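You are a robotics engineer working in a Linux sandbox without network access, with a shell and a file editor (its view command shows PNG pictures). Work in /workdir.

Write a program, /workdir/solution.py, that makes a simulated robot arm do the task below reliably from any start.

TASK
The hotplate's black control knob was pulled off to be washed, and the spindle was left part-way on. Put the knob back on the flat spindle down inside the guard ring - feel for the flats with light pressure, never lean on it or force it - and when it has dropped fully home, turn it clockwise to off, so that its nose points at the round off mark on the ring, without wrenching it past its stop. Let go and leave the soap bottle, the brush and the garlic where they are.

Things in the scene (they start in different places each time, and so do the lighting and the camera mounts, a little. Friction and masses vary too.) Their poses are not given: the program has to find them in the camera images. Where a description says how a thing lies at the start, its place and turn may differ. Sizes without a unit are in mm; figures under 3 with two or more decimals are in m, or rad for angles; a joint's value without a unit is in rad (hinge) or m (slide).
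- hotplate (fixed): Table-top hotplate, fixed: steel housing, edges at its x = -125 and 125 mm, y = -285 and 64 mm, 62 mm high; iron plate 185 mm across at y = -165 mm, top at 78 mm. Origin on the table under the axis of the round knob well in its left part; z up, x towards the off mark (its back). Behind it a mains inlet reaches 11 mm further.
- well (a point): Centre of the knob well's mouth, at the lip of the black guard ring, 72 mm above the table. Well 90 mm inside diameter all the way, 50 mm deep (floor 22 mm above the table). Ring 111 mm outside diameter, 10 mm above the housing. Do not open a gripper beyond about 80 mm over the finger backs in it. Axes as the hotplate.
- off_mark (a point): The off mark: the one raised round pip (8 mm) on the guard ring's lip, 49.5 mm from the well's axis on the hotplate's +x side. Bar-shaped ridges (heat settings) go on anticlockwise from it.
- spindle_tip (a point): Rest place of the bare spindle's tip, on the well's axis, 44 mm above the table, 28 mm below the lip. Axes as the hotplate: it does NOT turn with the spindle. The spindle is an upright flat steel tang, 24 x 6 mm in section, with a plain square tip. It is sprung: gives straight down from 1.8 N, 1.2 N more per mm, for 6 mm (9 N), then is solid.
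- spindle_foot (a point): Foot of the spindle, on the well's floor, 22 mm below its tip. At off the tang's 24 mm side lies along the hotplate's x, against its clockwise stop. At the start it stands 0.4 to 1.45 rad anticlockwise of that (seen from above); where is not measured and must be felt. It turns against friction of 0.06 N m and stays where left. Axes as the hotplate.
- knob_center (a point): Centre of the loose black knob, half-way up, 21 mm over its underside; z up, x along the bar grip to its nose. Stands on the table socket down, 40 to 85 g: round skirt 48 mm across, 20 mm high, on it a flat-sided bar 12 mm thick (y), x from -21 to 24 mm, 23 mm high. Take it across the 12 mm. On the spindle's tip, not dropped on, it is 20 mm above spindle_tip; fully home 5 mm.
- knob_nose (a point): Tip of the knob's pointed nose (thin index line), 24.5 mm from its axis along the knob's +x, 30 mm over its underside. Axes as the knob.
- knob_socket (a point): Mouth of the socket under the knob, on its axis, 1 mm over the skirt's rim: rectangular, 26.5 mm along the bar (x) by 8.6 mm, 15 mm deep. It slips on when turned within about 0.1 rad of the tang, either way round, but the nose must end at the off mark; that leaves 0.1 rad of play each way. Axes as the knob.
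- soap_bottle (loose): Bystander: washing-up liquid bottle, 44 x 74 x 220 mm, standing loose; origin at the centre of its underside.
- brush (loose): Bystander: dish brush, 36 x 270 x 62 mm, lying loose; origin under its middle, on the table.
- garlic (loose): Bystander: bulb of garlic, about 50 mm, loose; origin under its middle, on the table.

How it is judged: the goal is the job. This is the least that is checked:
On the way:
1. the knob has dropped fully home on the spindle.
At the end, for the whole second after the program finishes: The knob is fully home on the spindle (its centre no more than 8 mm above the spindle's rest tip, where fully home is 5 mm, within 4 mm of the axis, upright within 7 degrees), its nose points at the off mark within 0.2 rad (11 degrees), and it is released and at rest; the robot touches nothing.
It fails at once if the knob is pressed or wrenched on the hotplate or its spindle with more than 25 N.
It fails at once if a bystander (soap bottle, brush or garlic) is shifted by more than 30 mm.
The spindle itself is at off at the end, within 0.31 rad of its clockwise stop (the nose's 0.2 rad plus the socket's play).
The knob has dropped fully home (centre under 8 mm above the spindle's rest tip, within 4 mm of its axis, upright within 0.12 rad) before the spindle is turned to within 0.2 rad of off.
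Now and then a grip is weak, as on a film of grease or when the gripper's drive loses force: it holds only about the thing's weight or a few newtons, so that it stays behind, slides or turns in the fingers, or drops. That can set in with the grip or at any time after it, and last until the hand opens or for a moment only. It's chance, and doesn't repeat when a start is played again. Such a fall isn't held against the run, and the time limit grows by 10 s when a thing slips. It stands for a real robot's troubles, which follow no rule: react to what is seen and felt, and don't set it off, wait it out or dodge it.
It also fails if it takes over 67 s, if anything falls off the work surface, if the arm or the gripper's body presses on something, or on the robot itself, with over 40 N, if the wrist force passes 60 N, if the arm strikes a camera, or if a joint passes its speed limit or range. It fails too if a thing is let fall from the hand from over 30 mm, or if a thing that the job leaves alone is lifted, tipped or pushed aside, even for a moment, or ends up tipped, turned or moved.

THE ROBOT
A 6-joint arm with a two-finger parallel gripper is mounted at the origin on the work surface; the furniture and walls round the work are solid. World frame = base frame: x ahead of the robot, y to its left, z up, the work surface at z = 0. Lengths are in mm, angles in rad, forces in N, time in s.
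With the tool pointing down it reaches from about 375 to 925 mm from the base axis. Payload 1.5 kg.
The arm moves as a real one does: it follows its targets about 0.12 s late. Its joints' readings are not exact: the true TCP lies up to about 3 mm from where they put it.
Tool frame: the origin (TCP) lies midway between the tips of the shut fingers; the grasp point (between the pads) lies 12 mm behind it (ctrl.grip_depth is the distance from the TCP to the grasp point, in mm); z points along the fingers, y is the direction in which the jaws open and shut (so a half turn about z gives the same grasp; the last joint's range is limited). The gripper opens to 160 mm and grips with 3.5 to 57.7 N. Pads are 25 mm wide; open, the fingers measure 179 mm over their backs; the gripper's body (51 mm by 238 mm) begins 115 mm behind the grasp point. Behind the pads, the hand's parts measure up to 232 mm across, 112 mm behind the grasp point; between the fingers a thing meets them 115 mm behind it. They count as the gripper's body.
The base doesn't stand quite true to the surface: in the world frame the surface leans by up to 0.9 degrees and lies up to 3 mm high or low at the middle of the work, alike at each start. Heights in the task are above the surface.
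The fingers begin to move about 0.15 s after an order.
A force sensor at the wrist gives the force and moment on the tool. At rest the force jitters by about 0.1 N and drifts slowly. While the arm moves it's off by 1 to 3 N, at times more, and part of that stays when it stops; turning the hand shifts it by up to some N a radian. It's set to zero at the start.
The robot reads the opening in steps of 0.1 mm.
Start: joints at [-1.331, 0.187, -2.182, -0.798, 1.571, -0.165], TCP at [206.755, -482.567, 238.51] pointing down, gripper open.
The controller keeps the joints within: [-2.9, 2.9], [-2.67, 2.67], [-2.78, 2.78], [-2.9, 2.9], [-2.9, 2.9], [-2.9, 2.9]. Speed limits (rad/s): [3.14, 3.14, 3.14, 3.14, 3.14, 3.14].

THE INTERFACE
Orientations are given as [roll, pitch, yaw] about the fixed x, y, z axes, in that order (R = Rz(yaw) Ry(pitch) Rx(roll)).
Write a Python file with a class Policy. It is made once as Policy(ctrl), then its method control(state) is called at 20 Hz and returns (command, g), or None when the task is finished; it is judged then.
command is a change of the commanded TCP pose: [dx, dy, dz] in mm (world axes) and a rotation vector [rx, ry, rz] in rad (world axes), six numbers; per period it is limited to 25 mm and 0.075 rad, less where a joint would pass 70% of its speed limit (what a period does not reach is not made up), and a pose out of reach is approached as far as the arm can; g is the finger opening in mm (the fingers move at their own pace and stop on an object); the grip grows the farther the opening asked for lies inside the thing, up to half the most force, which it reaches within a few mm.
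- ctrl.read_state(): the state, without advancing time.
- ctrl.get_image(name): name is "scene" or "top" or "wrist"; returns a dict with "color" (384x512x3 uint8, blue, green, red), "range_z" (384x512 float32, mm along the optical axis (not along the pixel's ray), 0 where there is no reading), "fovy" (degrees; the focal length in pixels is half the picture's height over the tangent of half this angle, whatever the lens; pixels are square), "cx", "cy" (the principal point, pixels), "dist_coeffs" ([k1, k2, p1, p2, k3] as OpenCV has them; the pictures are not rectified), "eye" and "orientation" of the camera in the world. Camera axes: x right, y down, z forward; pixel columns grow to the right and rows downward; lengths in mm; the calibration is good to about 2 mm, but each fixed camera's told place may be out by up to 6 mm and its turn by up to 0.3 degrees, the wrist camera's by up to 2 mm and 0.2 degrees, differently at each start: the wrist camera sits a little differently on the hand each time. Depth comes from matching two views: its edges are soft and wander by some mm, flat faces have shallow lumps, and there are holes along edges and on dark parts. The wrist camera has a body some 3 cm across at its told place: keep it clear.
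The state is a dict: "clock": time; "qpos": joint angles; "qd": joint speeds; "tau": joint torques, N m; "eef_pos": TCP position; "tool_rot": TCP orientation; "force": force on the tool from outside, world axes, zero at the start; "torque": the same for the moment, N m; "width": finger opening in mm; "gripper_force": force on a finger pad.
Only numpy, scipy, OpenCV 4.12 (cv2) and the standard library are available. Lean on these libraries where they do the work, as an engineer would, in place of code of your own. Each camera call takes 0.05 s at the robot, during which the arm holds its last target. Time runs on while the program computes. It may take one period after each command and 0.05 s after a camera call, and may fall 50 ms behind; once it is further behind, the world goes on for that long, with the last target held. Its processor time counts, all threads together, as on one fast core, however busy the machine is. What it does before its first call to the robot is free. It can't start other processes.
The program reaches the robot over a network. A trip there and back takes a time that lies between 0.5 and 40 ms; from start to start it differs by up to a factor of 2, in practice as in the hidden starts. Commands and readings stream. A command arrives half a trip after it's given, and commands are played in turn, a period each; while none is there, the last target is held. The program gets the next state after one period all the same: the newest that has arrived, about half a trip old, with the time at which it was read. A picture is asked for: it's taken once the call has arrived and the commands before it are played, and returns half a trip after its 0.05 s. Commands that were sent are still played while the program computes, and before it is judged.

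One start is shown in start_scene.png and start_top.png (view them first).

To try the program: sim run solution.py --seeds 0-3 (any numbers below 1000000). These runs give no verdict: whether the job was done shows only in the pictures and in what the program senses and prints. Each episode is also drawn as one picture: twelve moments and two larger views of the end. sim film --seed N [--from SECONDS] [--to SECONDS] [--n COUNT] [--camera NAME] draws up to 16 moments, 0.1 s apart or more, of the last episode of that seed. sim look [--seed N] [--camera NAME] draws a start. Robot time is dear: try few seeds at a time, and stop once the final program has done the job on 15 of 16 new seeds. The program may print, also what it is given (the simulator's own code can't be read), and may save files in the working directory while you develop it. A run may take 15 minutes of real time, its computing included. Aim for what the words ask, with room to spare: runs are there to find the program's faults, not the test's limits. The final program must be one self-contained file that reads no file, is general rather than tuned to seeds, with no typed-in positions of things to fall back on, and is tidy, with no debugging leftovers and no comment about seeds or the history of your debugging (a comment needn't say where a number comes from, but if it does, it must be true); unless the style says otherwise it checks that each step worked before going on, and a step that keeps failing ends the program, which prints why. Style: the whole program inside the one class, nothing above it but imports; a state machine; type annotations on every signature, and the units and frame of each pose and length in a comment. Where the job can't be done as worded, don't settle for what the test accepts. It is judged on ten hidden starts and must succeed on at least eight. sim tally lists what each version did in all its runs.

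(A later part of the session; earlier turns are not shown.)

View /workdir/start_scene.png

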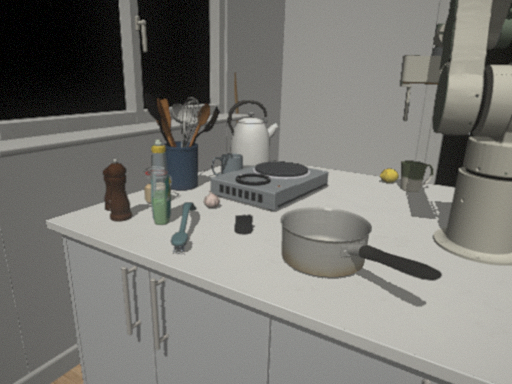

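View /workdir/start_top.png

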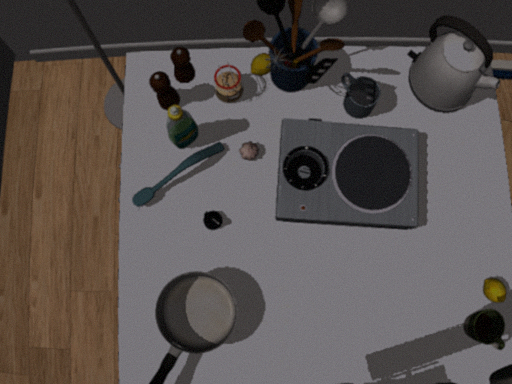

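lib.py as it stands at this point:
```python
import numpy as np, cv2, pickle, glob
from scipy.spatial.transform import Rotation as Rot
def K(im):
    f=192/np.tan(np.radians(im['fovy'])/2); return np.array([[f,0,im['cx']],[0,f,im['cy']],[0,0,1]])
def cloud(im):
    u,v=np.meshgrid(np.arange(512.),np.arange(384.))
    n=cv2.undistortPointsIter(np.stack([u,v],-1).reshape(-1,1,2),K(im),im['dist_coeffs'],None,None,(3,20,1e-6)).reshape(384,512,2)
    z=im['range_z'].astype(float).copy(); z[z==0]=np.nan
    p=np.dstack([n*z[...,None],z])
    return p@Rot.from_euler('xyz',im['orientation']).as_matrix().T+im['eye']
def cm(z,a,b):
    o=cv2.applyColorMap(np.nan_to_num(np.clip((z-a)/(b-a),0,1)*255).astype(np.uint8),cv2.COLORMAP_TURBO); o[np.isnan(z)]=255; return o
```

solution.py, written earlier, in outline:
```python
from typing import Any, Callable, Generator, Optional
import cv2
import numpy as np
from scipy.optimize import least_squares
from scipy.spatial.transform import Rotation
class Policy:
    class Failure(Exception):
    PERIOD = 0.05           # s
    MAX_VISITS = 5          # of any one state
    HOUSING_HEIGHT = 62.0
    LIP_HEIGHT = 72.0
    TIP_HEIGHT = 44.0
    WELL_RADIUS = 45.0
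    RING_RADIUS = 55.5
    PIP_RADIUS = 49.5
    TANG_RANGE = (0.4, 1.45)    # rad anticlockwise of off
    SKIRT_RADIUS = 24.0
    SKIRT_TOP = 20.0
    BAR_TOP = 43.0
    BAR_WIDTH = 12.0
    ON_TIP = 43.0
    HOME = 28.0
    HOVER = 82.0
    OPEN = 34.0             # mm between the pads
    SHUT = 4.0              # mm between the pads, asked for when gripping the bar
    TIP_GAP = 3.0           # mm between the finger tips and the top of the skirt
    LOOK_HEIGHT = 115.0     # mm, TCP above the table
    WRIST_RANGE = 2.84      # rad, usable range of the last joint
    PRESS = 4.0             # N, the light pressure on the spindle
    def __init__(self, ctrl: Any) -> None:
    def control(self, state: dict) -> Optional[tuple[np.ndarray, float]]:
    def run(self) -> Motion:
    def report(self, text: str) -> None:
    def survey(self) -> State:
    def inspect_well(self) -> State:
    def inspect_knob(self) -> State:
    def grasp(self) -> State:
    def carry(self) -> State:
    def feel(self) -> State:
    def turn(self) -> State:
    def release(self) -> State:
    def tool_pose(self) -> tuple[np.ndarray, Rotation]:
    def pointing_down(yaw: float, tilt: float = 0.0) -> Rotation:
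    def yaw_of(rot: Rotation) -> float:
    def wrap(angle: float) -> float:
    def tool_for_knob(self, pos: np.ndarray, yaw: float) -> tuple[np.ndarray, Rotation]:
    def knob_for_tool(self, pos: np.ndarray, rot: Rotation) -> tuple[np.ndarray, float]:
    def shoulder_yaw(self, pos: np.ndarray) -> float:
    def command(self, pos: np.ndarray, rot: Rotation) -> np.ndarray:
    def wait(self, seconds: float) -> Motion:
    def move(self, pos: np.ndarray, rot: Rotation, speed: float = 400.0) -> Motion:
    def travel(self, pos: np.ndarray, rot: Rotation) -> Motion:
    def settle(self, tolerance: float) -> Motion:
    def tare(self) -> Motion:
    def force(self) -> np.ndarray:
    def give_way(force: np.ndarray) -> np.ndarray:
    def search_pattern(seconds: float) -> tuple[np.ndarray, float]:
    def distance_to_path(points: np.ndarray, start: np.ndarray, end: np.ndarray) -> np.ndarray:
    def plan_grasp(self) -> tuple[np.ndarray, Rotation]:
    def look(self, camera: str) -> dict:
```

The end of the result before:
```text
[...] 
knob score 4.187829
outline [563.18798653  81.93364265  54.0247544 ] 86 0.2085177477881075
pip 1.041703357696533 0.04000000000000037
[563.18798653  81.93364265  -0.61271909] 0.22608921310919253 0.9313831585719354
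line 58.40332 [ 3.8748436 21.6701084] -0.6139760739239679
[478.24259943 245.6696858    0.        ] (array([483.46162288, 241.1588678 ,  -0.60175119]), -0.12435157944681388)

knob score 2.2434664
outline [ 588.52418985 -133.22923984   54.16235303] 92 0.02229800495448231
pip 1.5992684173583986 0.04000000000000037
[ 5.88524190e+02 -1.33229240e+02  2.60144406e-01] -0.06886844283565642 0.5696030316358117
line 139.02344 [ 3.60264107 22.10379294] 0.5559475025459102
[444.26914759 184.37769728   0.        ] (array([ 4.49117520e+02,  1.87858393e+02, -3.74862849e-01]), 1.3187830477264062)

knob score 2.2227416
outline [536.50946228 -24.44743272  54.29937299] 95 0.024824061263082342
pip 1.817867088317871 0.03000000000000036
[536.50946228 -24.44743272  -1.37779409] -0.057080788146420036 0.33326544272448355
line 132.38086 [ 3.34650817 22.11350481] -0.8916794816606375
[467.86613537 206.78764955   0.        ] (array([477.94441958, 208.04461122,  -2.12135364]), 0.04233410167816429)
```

```bash
cd /workdir; rm pics/*; sim run dev.py --seeds 1-2
```

```text
seed 1: ran (37.58 s)
  peaks (forces smoothed over 0.04 s; joint_speed as a share of its limit): {'wrist_N': 4.26, 'joint_speed': 0.55}
  printed:
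    data/r_17992140235.pkl
      0.0 s  survey
    knob score 4.1838236
      0.7 s  inspect_well
    outline [563.23  81.82  54.01] 90 0.021626347480893315
    pip 1.025417003631592 0.04500000000000037
    well [563.23  81.82  -0.58] 0.22881893566114433 0.6884810038353675
      5.2 s  inspect_knob
    line 107.10547 [ 5.49 20.91] -0.6363118752402944
    knob [482.34 241.45  -0.71] -0.14482944273698112
      7.6 s  grasp
    plan 61.25439990914208 0 0
    outline [484.98 240.99  22.58] 74 0.21003083312925774
    held [ 1.75 -1.45 24.29] 11.864999999999998 28.809981644153595
     14.2 s  carry
    outline [563.03  82.27  53.95] 98 0.24287500270389373
    well [563.03  82.27  -0.52] 11.864999999999998 28.809449672698975
     17.8 s  feel
     36.3 s  gave up in feel: no drop
seed 2: ran (33.43 s)
  peaks (forces smoothed over 0.04 s; joint_speed as a share of its limit): {'wrist_N': 5.42, 'joint_speed': 0.55}
  printed:
    data/r_17992140239.pkl
      0.0 s  survey
    knob score 4.209412
      0.7 s  inspect_well
    outline [549.67  26.38  54.22] 93 0.1885444790892734
    pip 1.8360536193847654 0.04000000000000037
    well [549.67  26.38  -1.94] -0.20086245144504405 1.0422966483278842
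      5.0 s  inspect_knob
    line 147.64844 [ 4.28 22.66] -0.5303316708960568
    knob [493.98 283.14  -2.6 ] -0.672600125746871
      7.6 s  grasp
    plan 62.21295059640118 0 0
    outline [492.9  282.61  22.67] 68 0.22009779845817334
    held [-2.08  0.31 24.35] 11.864999999999998 28.847304582595825
     14.2 s  carry
    outline [550.02  26.28  54.19] 97 0.05407973351891826
    well [550.02  26.28  -1.86] 11.864999999999998 28.846296966075897
     18.5 s  feel
    home 26.30643851501354 2.6999999999999984 [ 0.    0.   24.63]
     26.0 s  turn
     29.4 s  release
    line 117.259766 [ 4.08 23.44] 0.0651219793387982
    final [-2.54  1.58 28.12] 0.056640118938902334
     32.1 s  done
seed 1 drawn, picture: /workdir/pics/film_8_1.png
seed 2 drawn, picture: /workdir/pics/film_8_2.png
2 run
```

```bash
cd /workdir; cat > plot.py <<'E'
import sys
from lib import *
def plot(f,t0=0,t1=99):
    ims,l=pickle.load(open(f,'rb')); l=[x for x in l if t0<=x[1]['clock']<=t1]
    t=np.array([x[1]['clock'] for x in l]); g=lambda k:np.array([x[1][k] for x in l])
    P=g('eef_pos');C=np.array([x[2] for x in l]);y=g('tool_rot')[:,2];cy=np.array([x[3].as_euler('xyz')[2] for x in l])
    m=np.median(P,0)
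    rows=[('F',g('force')-np.array([x[4] for x in l])),('M',g('torque')-np.array([x[5] for x in l])),('z',np.c_[P[:,2],C[:,2]].clip(0,120)),('xy',np.c_[P[:,:2]-m[:2],C[:,:2]-m[:2]].clip(-6,6)),('yaw',np.c_[y,cy]),('w,gf',np.c_[g('width'),g('gripper_force')].clip(0,40))]
    o=[]
    for n,a in rows:
        im=np.full((170,1400,3),255,np.uint8);lo,hi=a.min(),a.max()+1e-6
        X=(t-t[0])/(t[-1]-t[0])*1330+60
        for s in range(int(t[0])+1,int(t[-1])+1):
            x=int((s-t[0])/(t[-1]-t[0])*1330+60);cv2.line(im,(x,0),(x,170),(225,)*3);cv2.putText(im,str(s),(x,168),0,.35,(0,0,0))
        for v in np.linspace(lo,hi,5):
            yy=int(158-(v-lo)/(hi-lo)*148);cv2.line(im,(60,yy),(1400,yy),(225,)*3);cv2.putText(im,'%.2f'%v,(0,yy+4),0,.4,(0,0,0))
        for k in range(a.shape[1]): cv2.polylines(im,[np.c_[X,158-(a[:,k]-lo)/(hi-lo)*148].astype(np.int32)],False,[(0,0,255),(0,160,0),(255,0,0),(0,160,255)][k],1,cv2.LINE_AA)
        cv2.putText(im,n,(70,20),0,.6,(0,0,0));o.append(im)
    return np.vstack(o)
if __name__=='__main__':
    a=sys.argv[1:]; cv2.imwrite('p.png',np.vstack([plot(a[i],float(a[i+1]),float(a[i+2])) for i in range(0,len(a),3)]))
E
python3 plot.py data/r_17992140235.pkl 17 37 data/r_17992140239.pkl 17 32
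cat > ims.py <<'E'
import sys
from lib import *
R=[]
for f in sys.argv[1:]:
    ims,l=pickle.load(open(f,'rb')); ims=[i for i in ims if i['cam']=='wrist'][1:]
    z=lambda a:cv2.resize(a[150:310,155:315],(400,400),interpolation=cv2.INTER_NEAREST)
    gm=lambda a:(255*(a/255.)**.55).astype(np.uint8)
    for k in range(0,len(ims),5):
        I=ims[k:k+5]; pad=[np.zeros((400,400,3),np.uint8)]*(5-len(I))
        R.append(np.hstack([cv2.putText(z(gm(i['color'])),'%s %.1f'%(i['tag'],i['st']['clock']),(5,20),0,.6,(0,0,255)) for i in I]+pad))
        R.append(np.hstack([z(cm(cloud(i)[...,2]-(i['st']['eef_pos'][2] if i['st']['width']<20 else 25),-30,35 if i['st']['width']<20 else 55)) for i in I]+pad))
cv2.imwrite('m.png',np.vstack(R))
E
python3 ims.py data/r_17992140235.pkl data/r_17992140239.pkl
```

View /workdir/p.png

View /workdir/m.png

View /workdir/pics/film_8_1.png

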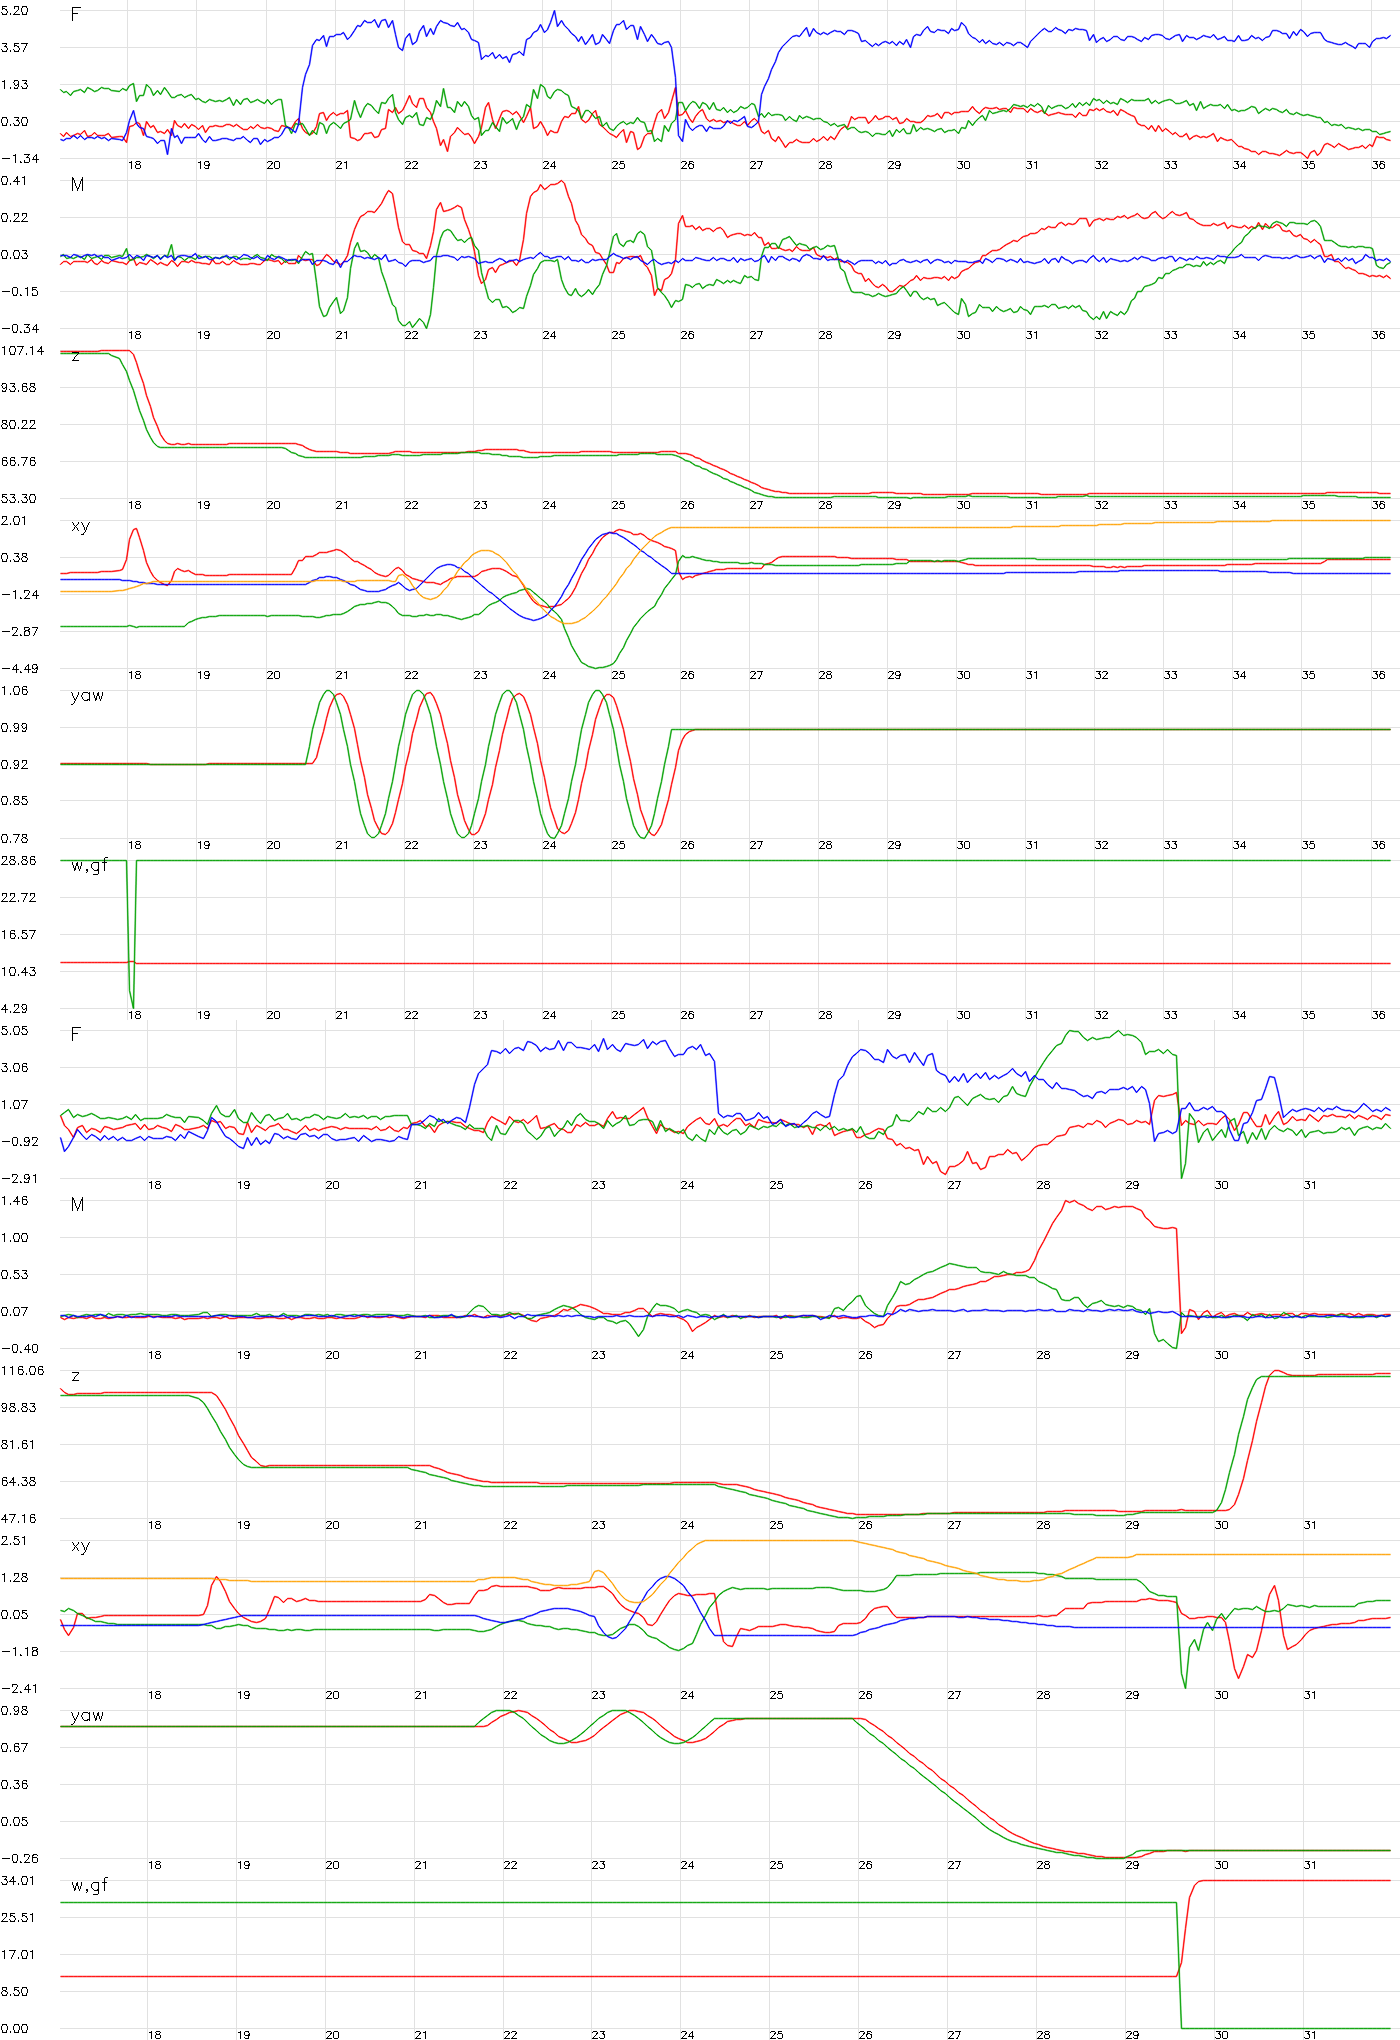

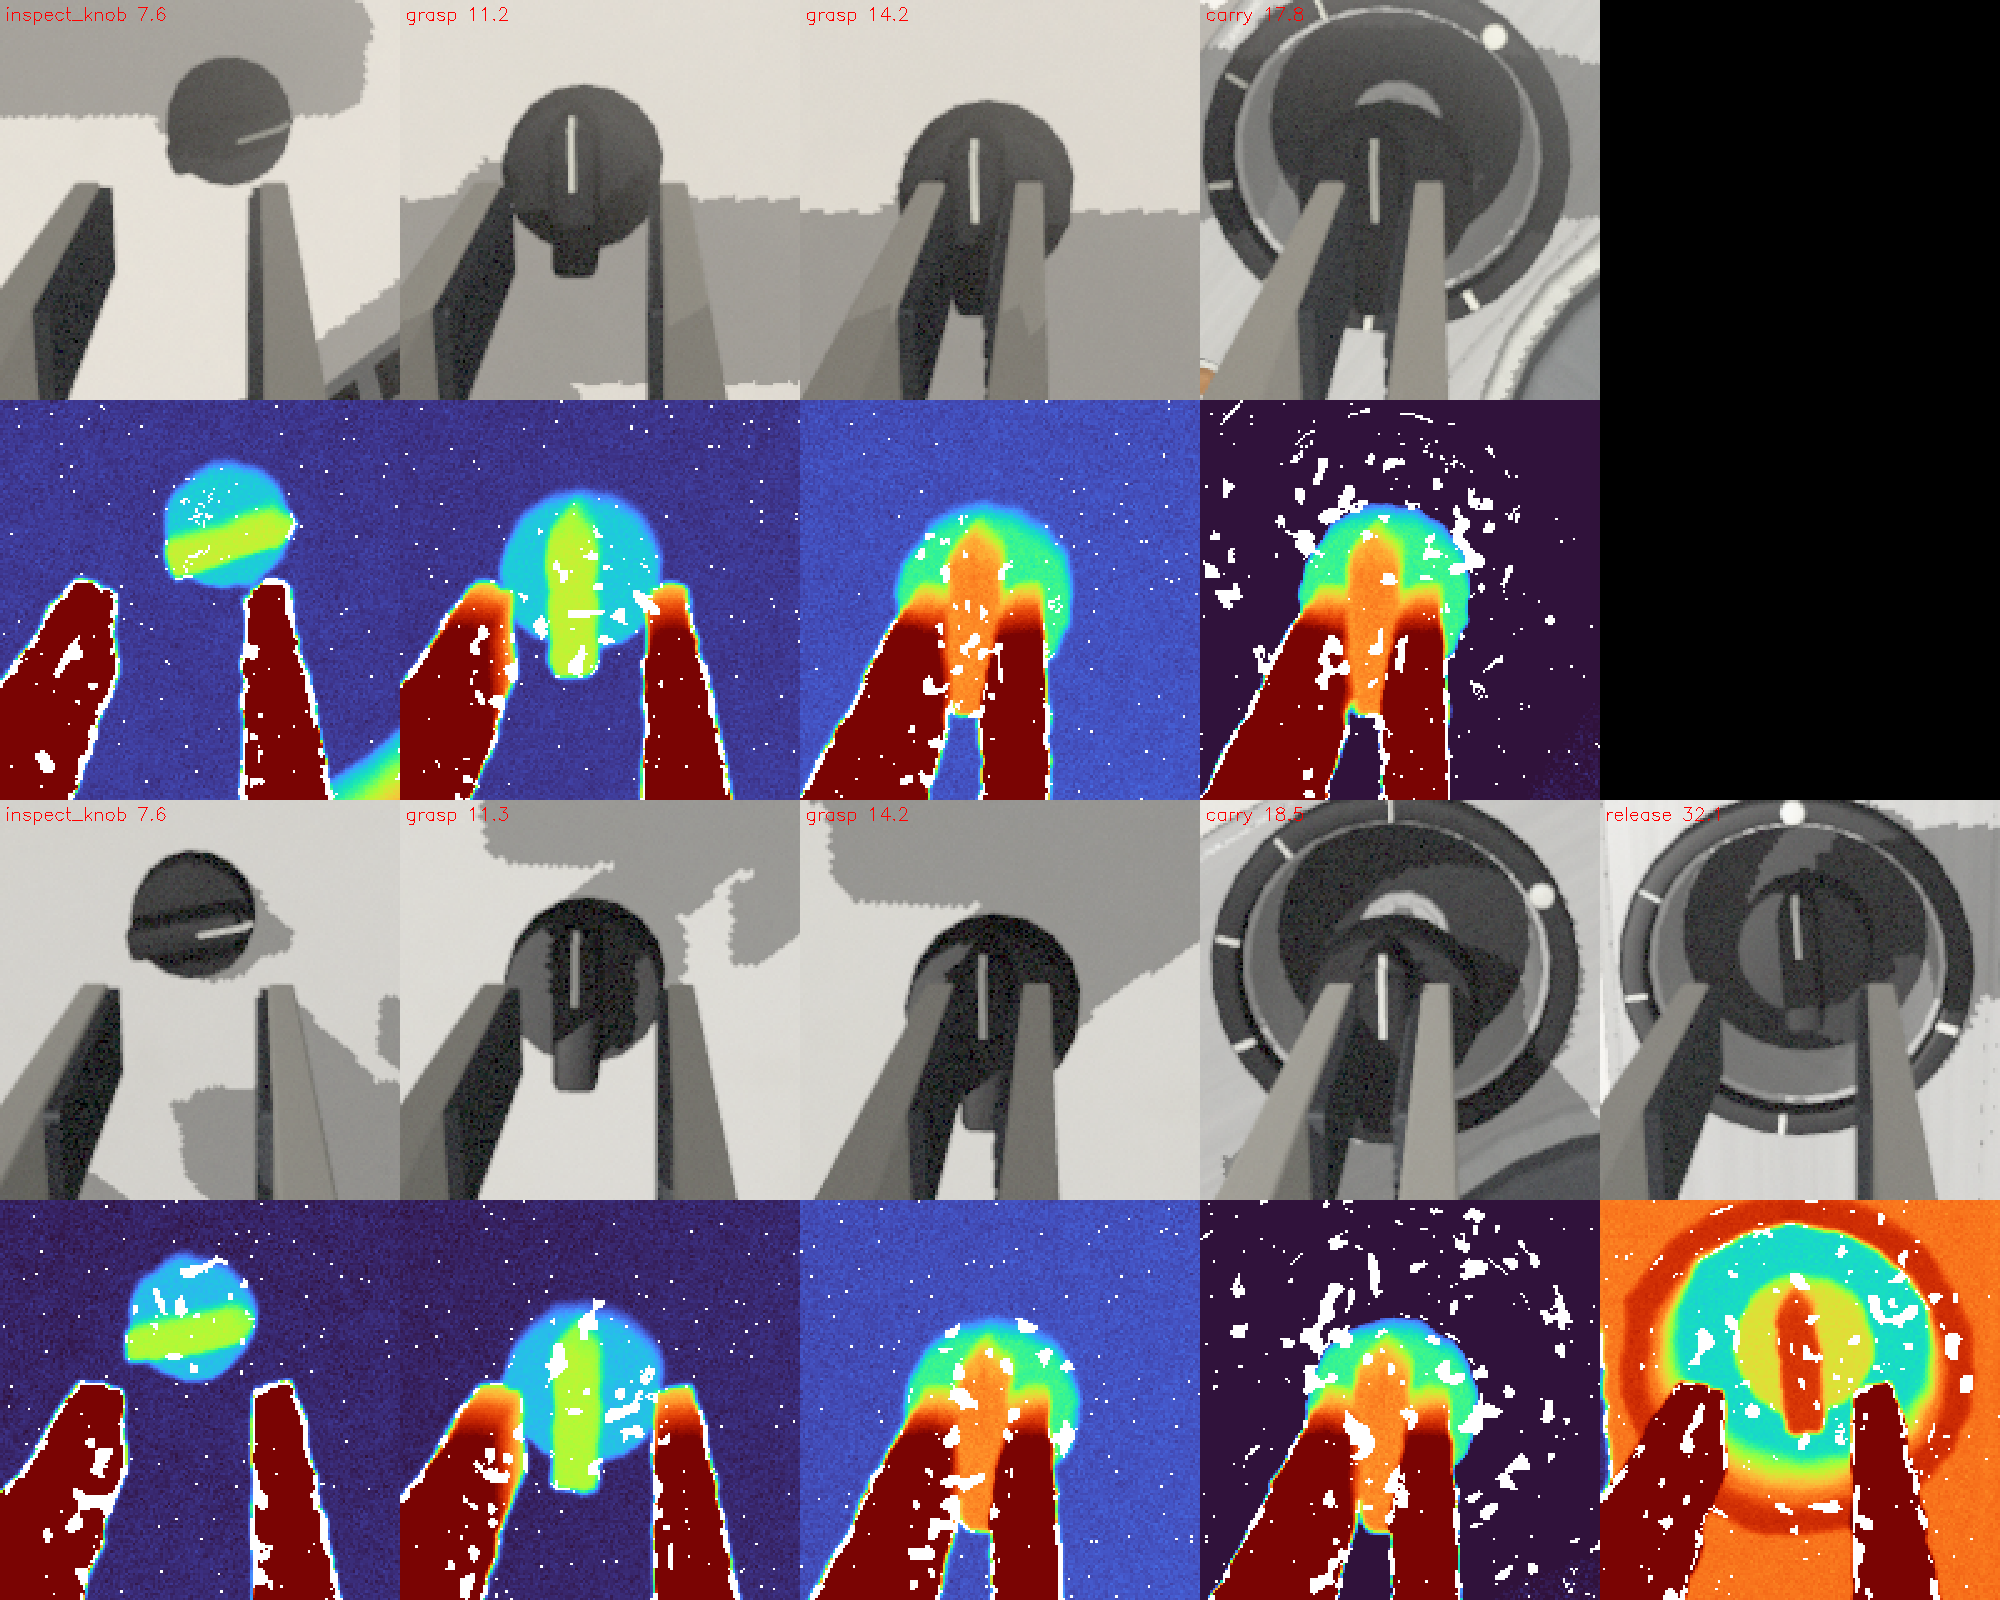

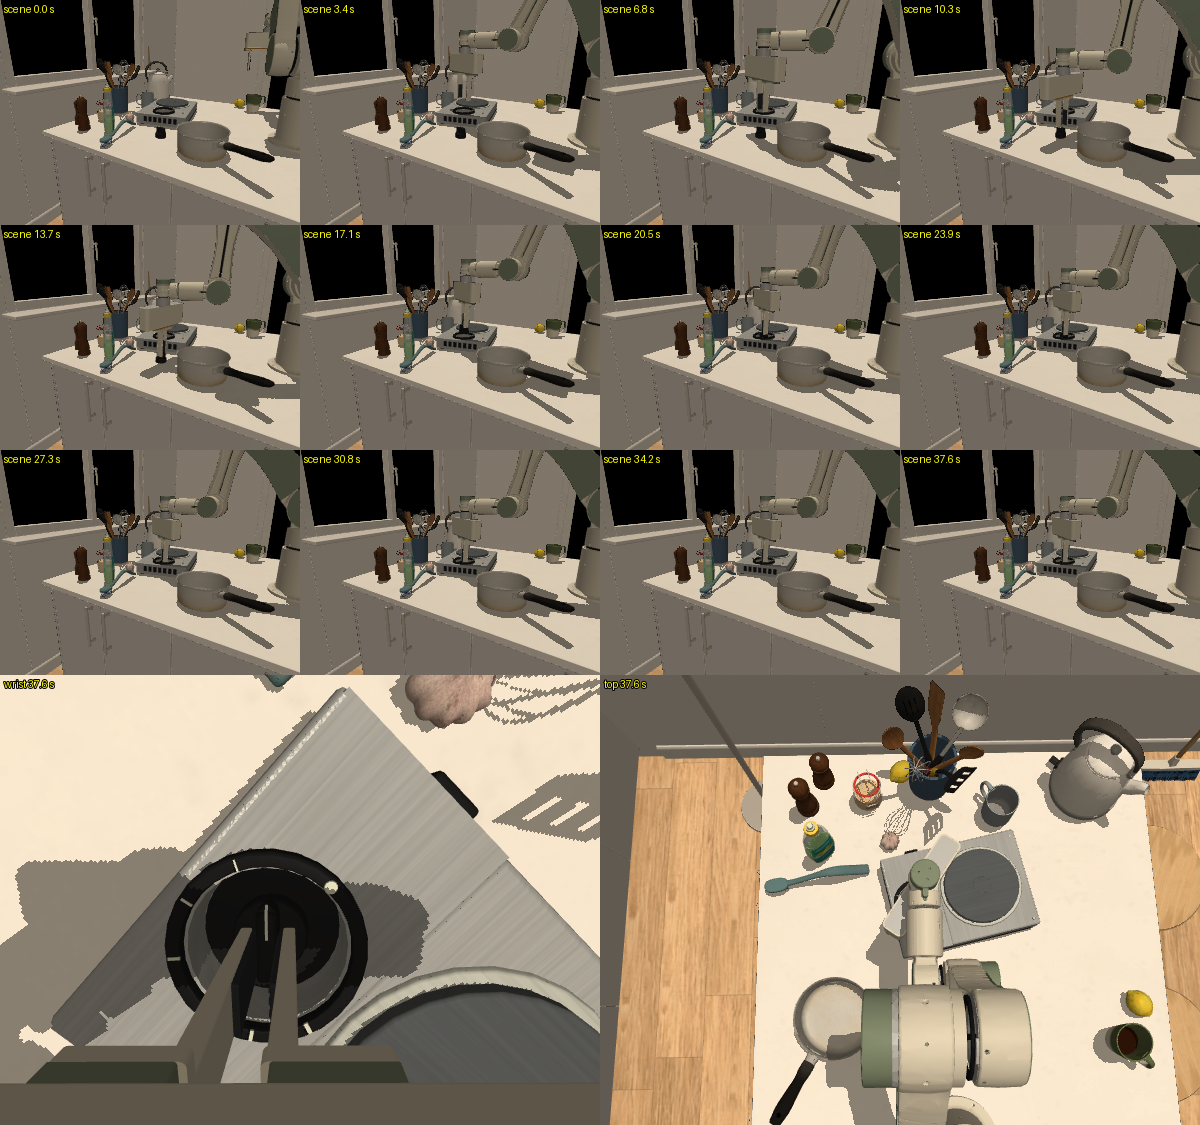

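```bash
cd /workdir; cat > t3.py <<'E'
from lib import *
from solution import Policy
from scipy.optimize import least_squares
import time
np.set_printoptions(precision=3,suppress=True,linewidth=200)
class C:
    def get_image(s,n): return s.im
def sdf(L):
    a=np.c_[np.hypot(L[:,0],L[:,1])-23.5,abs(L[:,2]-10)-10]; b=abs(L-[1.5,0,31.5])-[22.5,6,11.5]
    return np.minimum(*[np.linalg.norm(np.maximum(q,0),axis=1)+np.minimum(q.max(1),0) for q in (a,b)])
def fit(p,v,pos,rot,held):
    d=np.nan_to_num(v['range_z']); k=np.ones((3,3)); sm=cv2.dilate(d,k)-cv2.erode(d,k)<4
    P=v['points'][sm&(d>0)]; P=P[np.linalg.norm(P-pos-[0,0,25],axis=1)<38]; P=P[P[:,2]>pos[2]+5]
    tp,tr=p.tool_pose(); L=tr.inv().apply(P-tp); w=p.state['width']/2
    P=P[~((abs(L[:,0])<16)&(abs(L[:,1])>w-1.5)&(L[:,2]<3))]
    t=time.time()
    f=least_squares(lambda x:sdf((Rot.from_rotvec(x[3:]/25)*rot).inv().apply(P-pos-x[:3])),np.zeros(6),loss='cauchy',f_scale=1,max_nfev=20)
    pos=pos+f.x[:3]; rot=Rot.from_rotvec(f.x[3:]/25)*rot
    xs,ys=np.meshgrid(np.arange(-28,28,.25),np.arange(-7,7.01,.25)); G=np.dstack([xs,ys,xs*0+43])
    g=p.sample(v,v['gray'],(rot.apply(G.reshape(-1,3))+pos).reshape(G.shape))
    ridge=cv2.morphologyEx(g,cv2.MORPH_TOPHAT,np.ones((17,1)))
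    r=ridge/(g-ridge+15)
    n,lab,st,_=cv2.connectedComponentsWithStats((r>.4*np.percentile(r,99)).astype(np.uint8)); m=lab==1+st[1:,4].argmax()
    c=np.polyfit(xs[m],ys[m],1,w=np.sqrt(ridge[m])); e=np.array([xs[m].min(),xs[m].max()])
    return pos,rot,len(P),np.mean(abs(f.fun)<1),e,np.polyval(c,e.mean()),c[0],time.time()-t
if __name__=='__main__':
  for f in sorted(glob.glob('data/r_*')):
    ims,l=pickle.load(open(f,'rb')); c=C(); p=Policy(c); print(f)
    for im in ims[2:]:
        c.im=im; p.state=im['st']; v=p.look('wrist'); me=im['me']; tp,tr=p.tool_pose()
        if im['tag']=='inspect_knob': p.pos=me['pos']; pos,y=p.measure_knob(v,me['knob']); k=pos
        elif im['tag']=='grasp': pos=k; y=p.yaw_of(tr)
        elif im['tag']=='carry': pos=tp+tr.apply(me['held_pos']); y=p.yaw_of(tr)
        else: pos=me['well']+[0,0,28]; y=me['off_yaw']
        pos,rot,n,q,e,ly,sl,t=fit(p,v,pos,Rot.from_euler('z',y),0)
        o=pos+rot.apply([e.mean()-13,ly,0])
        print(im['tag'],n,round(q,2),'rpy',rot.as_euler('xyz'),'line',e,round(ly,2),round(sl,3),'yaw',round(rot.as_euler('xyz')[2]+sl,3),round(p.yaw_of(tr),3),'\n    origin',o,'top',pos+rot.apply([e.mean()-13,ly,43]),'tool',tr.inv().apply(o-tp),tr.inv().apply(pos+rot.apply([e.mean()-13,ly,43])-tp),me['held_pos'],round(t,3))
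        if im['tag']=='grasp': p.fit_outline(v,k[:2],23,k[2],k[2]+19)
E
python3 t3.py
```

```text
data/r_17992140235.pkl
line 107.10547 [ 5.485 20.909] -0.6363118752402944
inspect_knob 868 0.82 rpy [-0.002  0.004 -0.069] line [ 6.75 25.  ] -0.51 -0.067 yaw -0.136 1.106 
    origin [483.564 239.656  -1.153] top [483.754 239.724  41.847] tool [ -4.426   7.237 117.283] [-4.04   7.417 74.285] [0. 0. 0.] 0.032
grasp 1646 0.87 rpy [ 0.002  0.004 -0.163] line [ 6.   26.25] 1.8 0.003 yaw -0.161 -0.145 
    origin [485.065 244.287  -1.271] top [485.237 244.174  41.729] tool [ 1.323 -4.776 46.787] [ 1.76  -4.648  3.79 ] [0. 0. 0.] 0.039
outline [485.21  243.671  22.579] 83 0.1803240653407272
grasp 1169 0.86 rpy [-0.003 -0.004 -0.022] line [ 5.75 26.  ] -2.03 -0.129 yaw -0.15 -0.145 
    origin [484.92  239.536  -1.381] top [484.754 239.668  41.618] tool [ 1.891 -0.004 24.959] [  1.97   -0.07  -18.041] [0. 0. 0.] 0.026
outline [484.984 240.991  22.583] 74 0.21003083312925774
carry 1124 0.83 rpy [ 0.002 -0.013  0.773] line [ 6.   26.25] 2.24 0.137 yaw 0.909 0.917 
    origin [562.307  82.17   81.933] top [561.995  81.718 124.93 ] tool [ 2.307 -3.654 24.954] [  2.267  -3.548 -18.045] [ 1.748 -1.453 24.287] 0.046
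data/r_17992140239.pkl
line 147.64844 [ 4.279 22.659] -0.5303316708960568
inspect_knob 881 0.84 rpy [-0.008 -0.004 -0.696] line [ 6.25 25.5 ] 1.64 0.023 yaw -0.673 0.686 
    origin [494.874 281.831  -3.117] top [494.94  282.204  39.882] tool [ -1.299  -5.937 119.302] [-0.766 -6.139 76.306] [0. 0. 0.] 0.029
grasp 1548 0.85 rpy [-0.001  0.002 -0.795] line [ 0.  20.5] 3.92 0.08 yaw -0.715 -0.673 
    origin [495.996 286.843  -3.144] top [496.09  286.833  39.855] tool [-2.295 -5.143 46.734] [-1.967 -5.152  3.735] [0. 0. 0.] 0.059
outline [494.935 285.719  22.682] 78 0.19293713653926226
grasp 1152 0.87 rpy [-0.005 -0.007 -0.514] line [ 5.75 26.25] -2.51 -0.173 yaw -0.687 -0.673 
    origin [492.052 280.768  -3.057] top [491.884 281.123  39.941] tool [-1.6    2.277 24.807] [ -1.69    2.125 -18.193] [0. 0. 0.] 0.046
outline [492.896 282.609  22.675] 68 0.22009779845817334
carry 1031 0.86 rpy [-0.013 -0.01   0.921] line [ 5.5  26.25] -1.96 -0.092 yaw 0.829 0.842 
    origin [551.257  24.356  80.732] top [550.556  24.351 123.726] tool [-1.747  1.543 24.823] [ -1.714   1.079 -18.174] [-2.084  0.312 24.349] 0.034
release 1277 0.84 rpy [ 0.002  0.005 -0.226] line [ 0.5  20.75] 2.89 0.075 yaw -0.15 -0.201 
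    origin [549.388  28.804  25.613] top [549.568  28.69   68.612] tool [-2.886 -1.276 88.627] [-2.189 -1.138 45.633] [-2.084  0.312 24.349] 0.027
```

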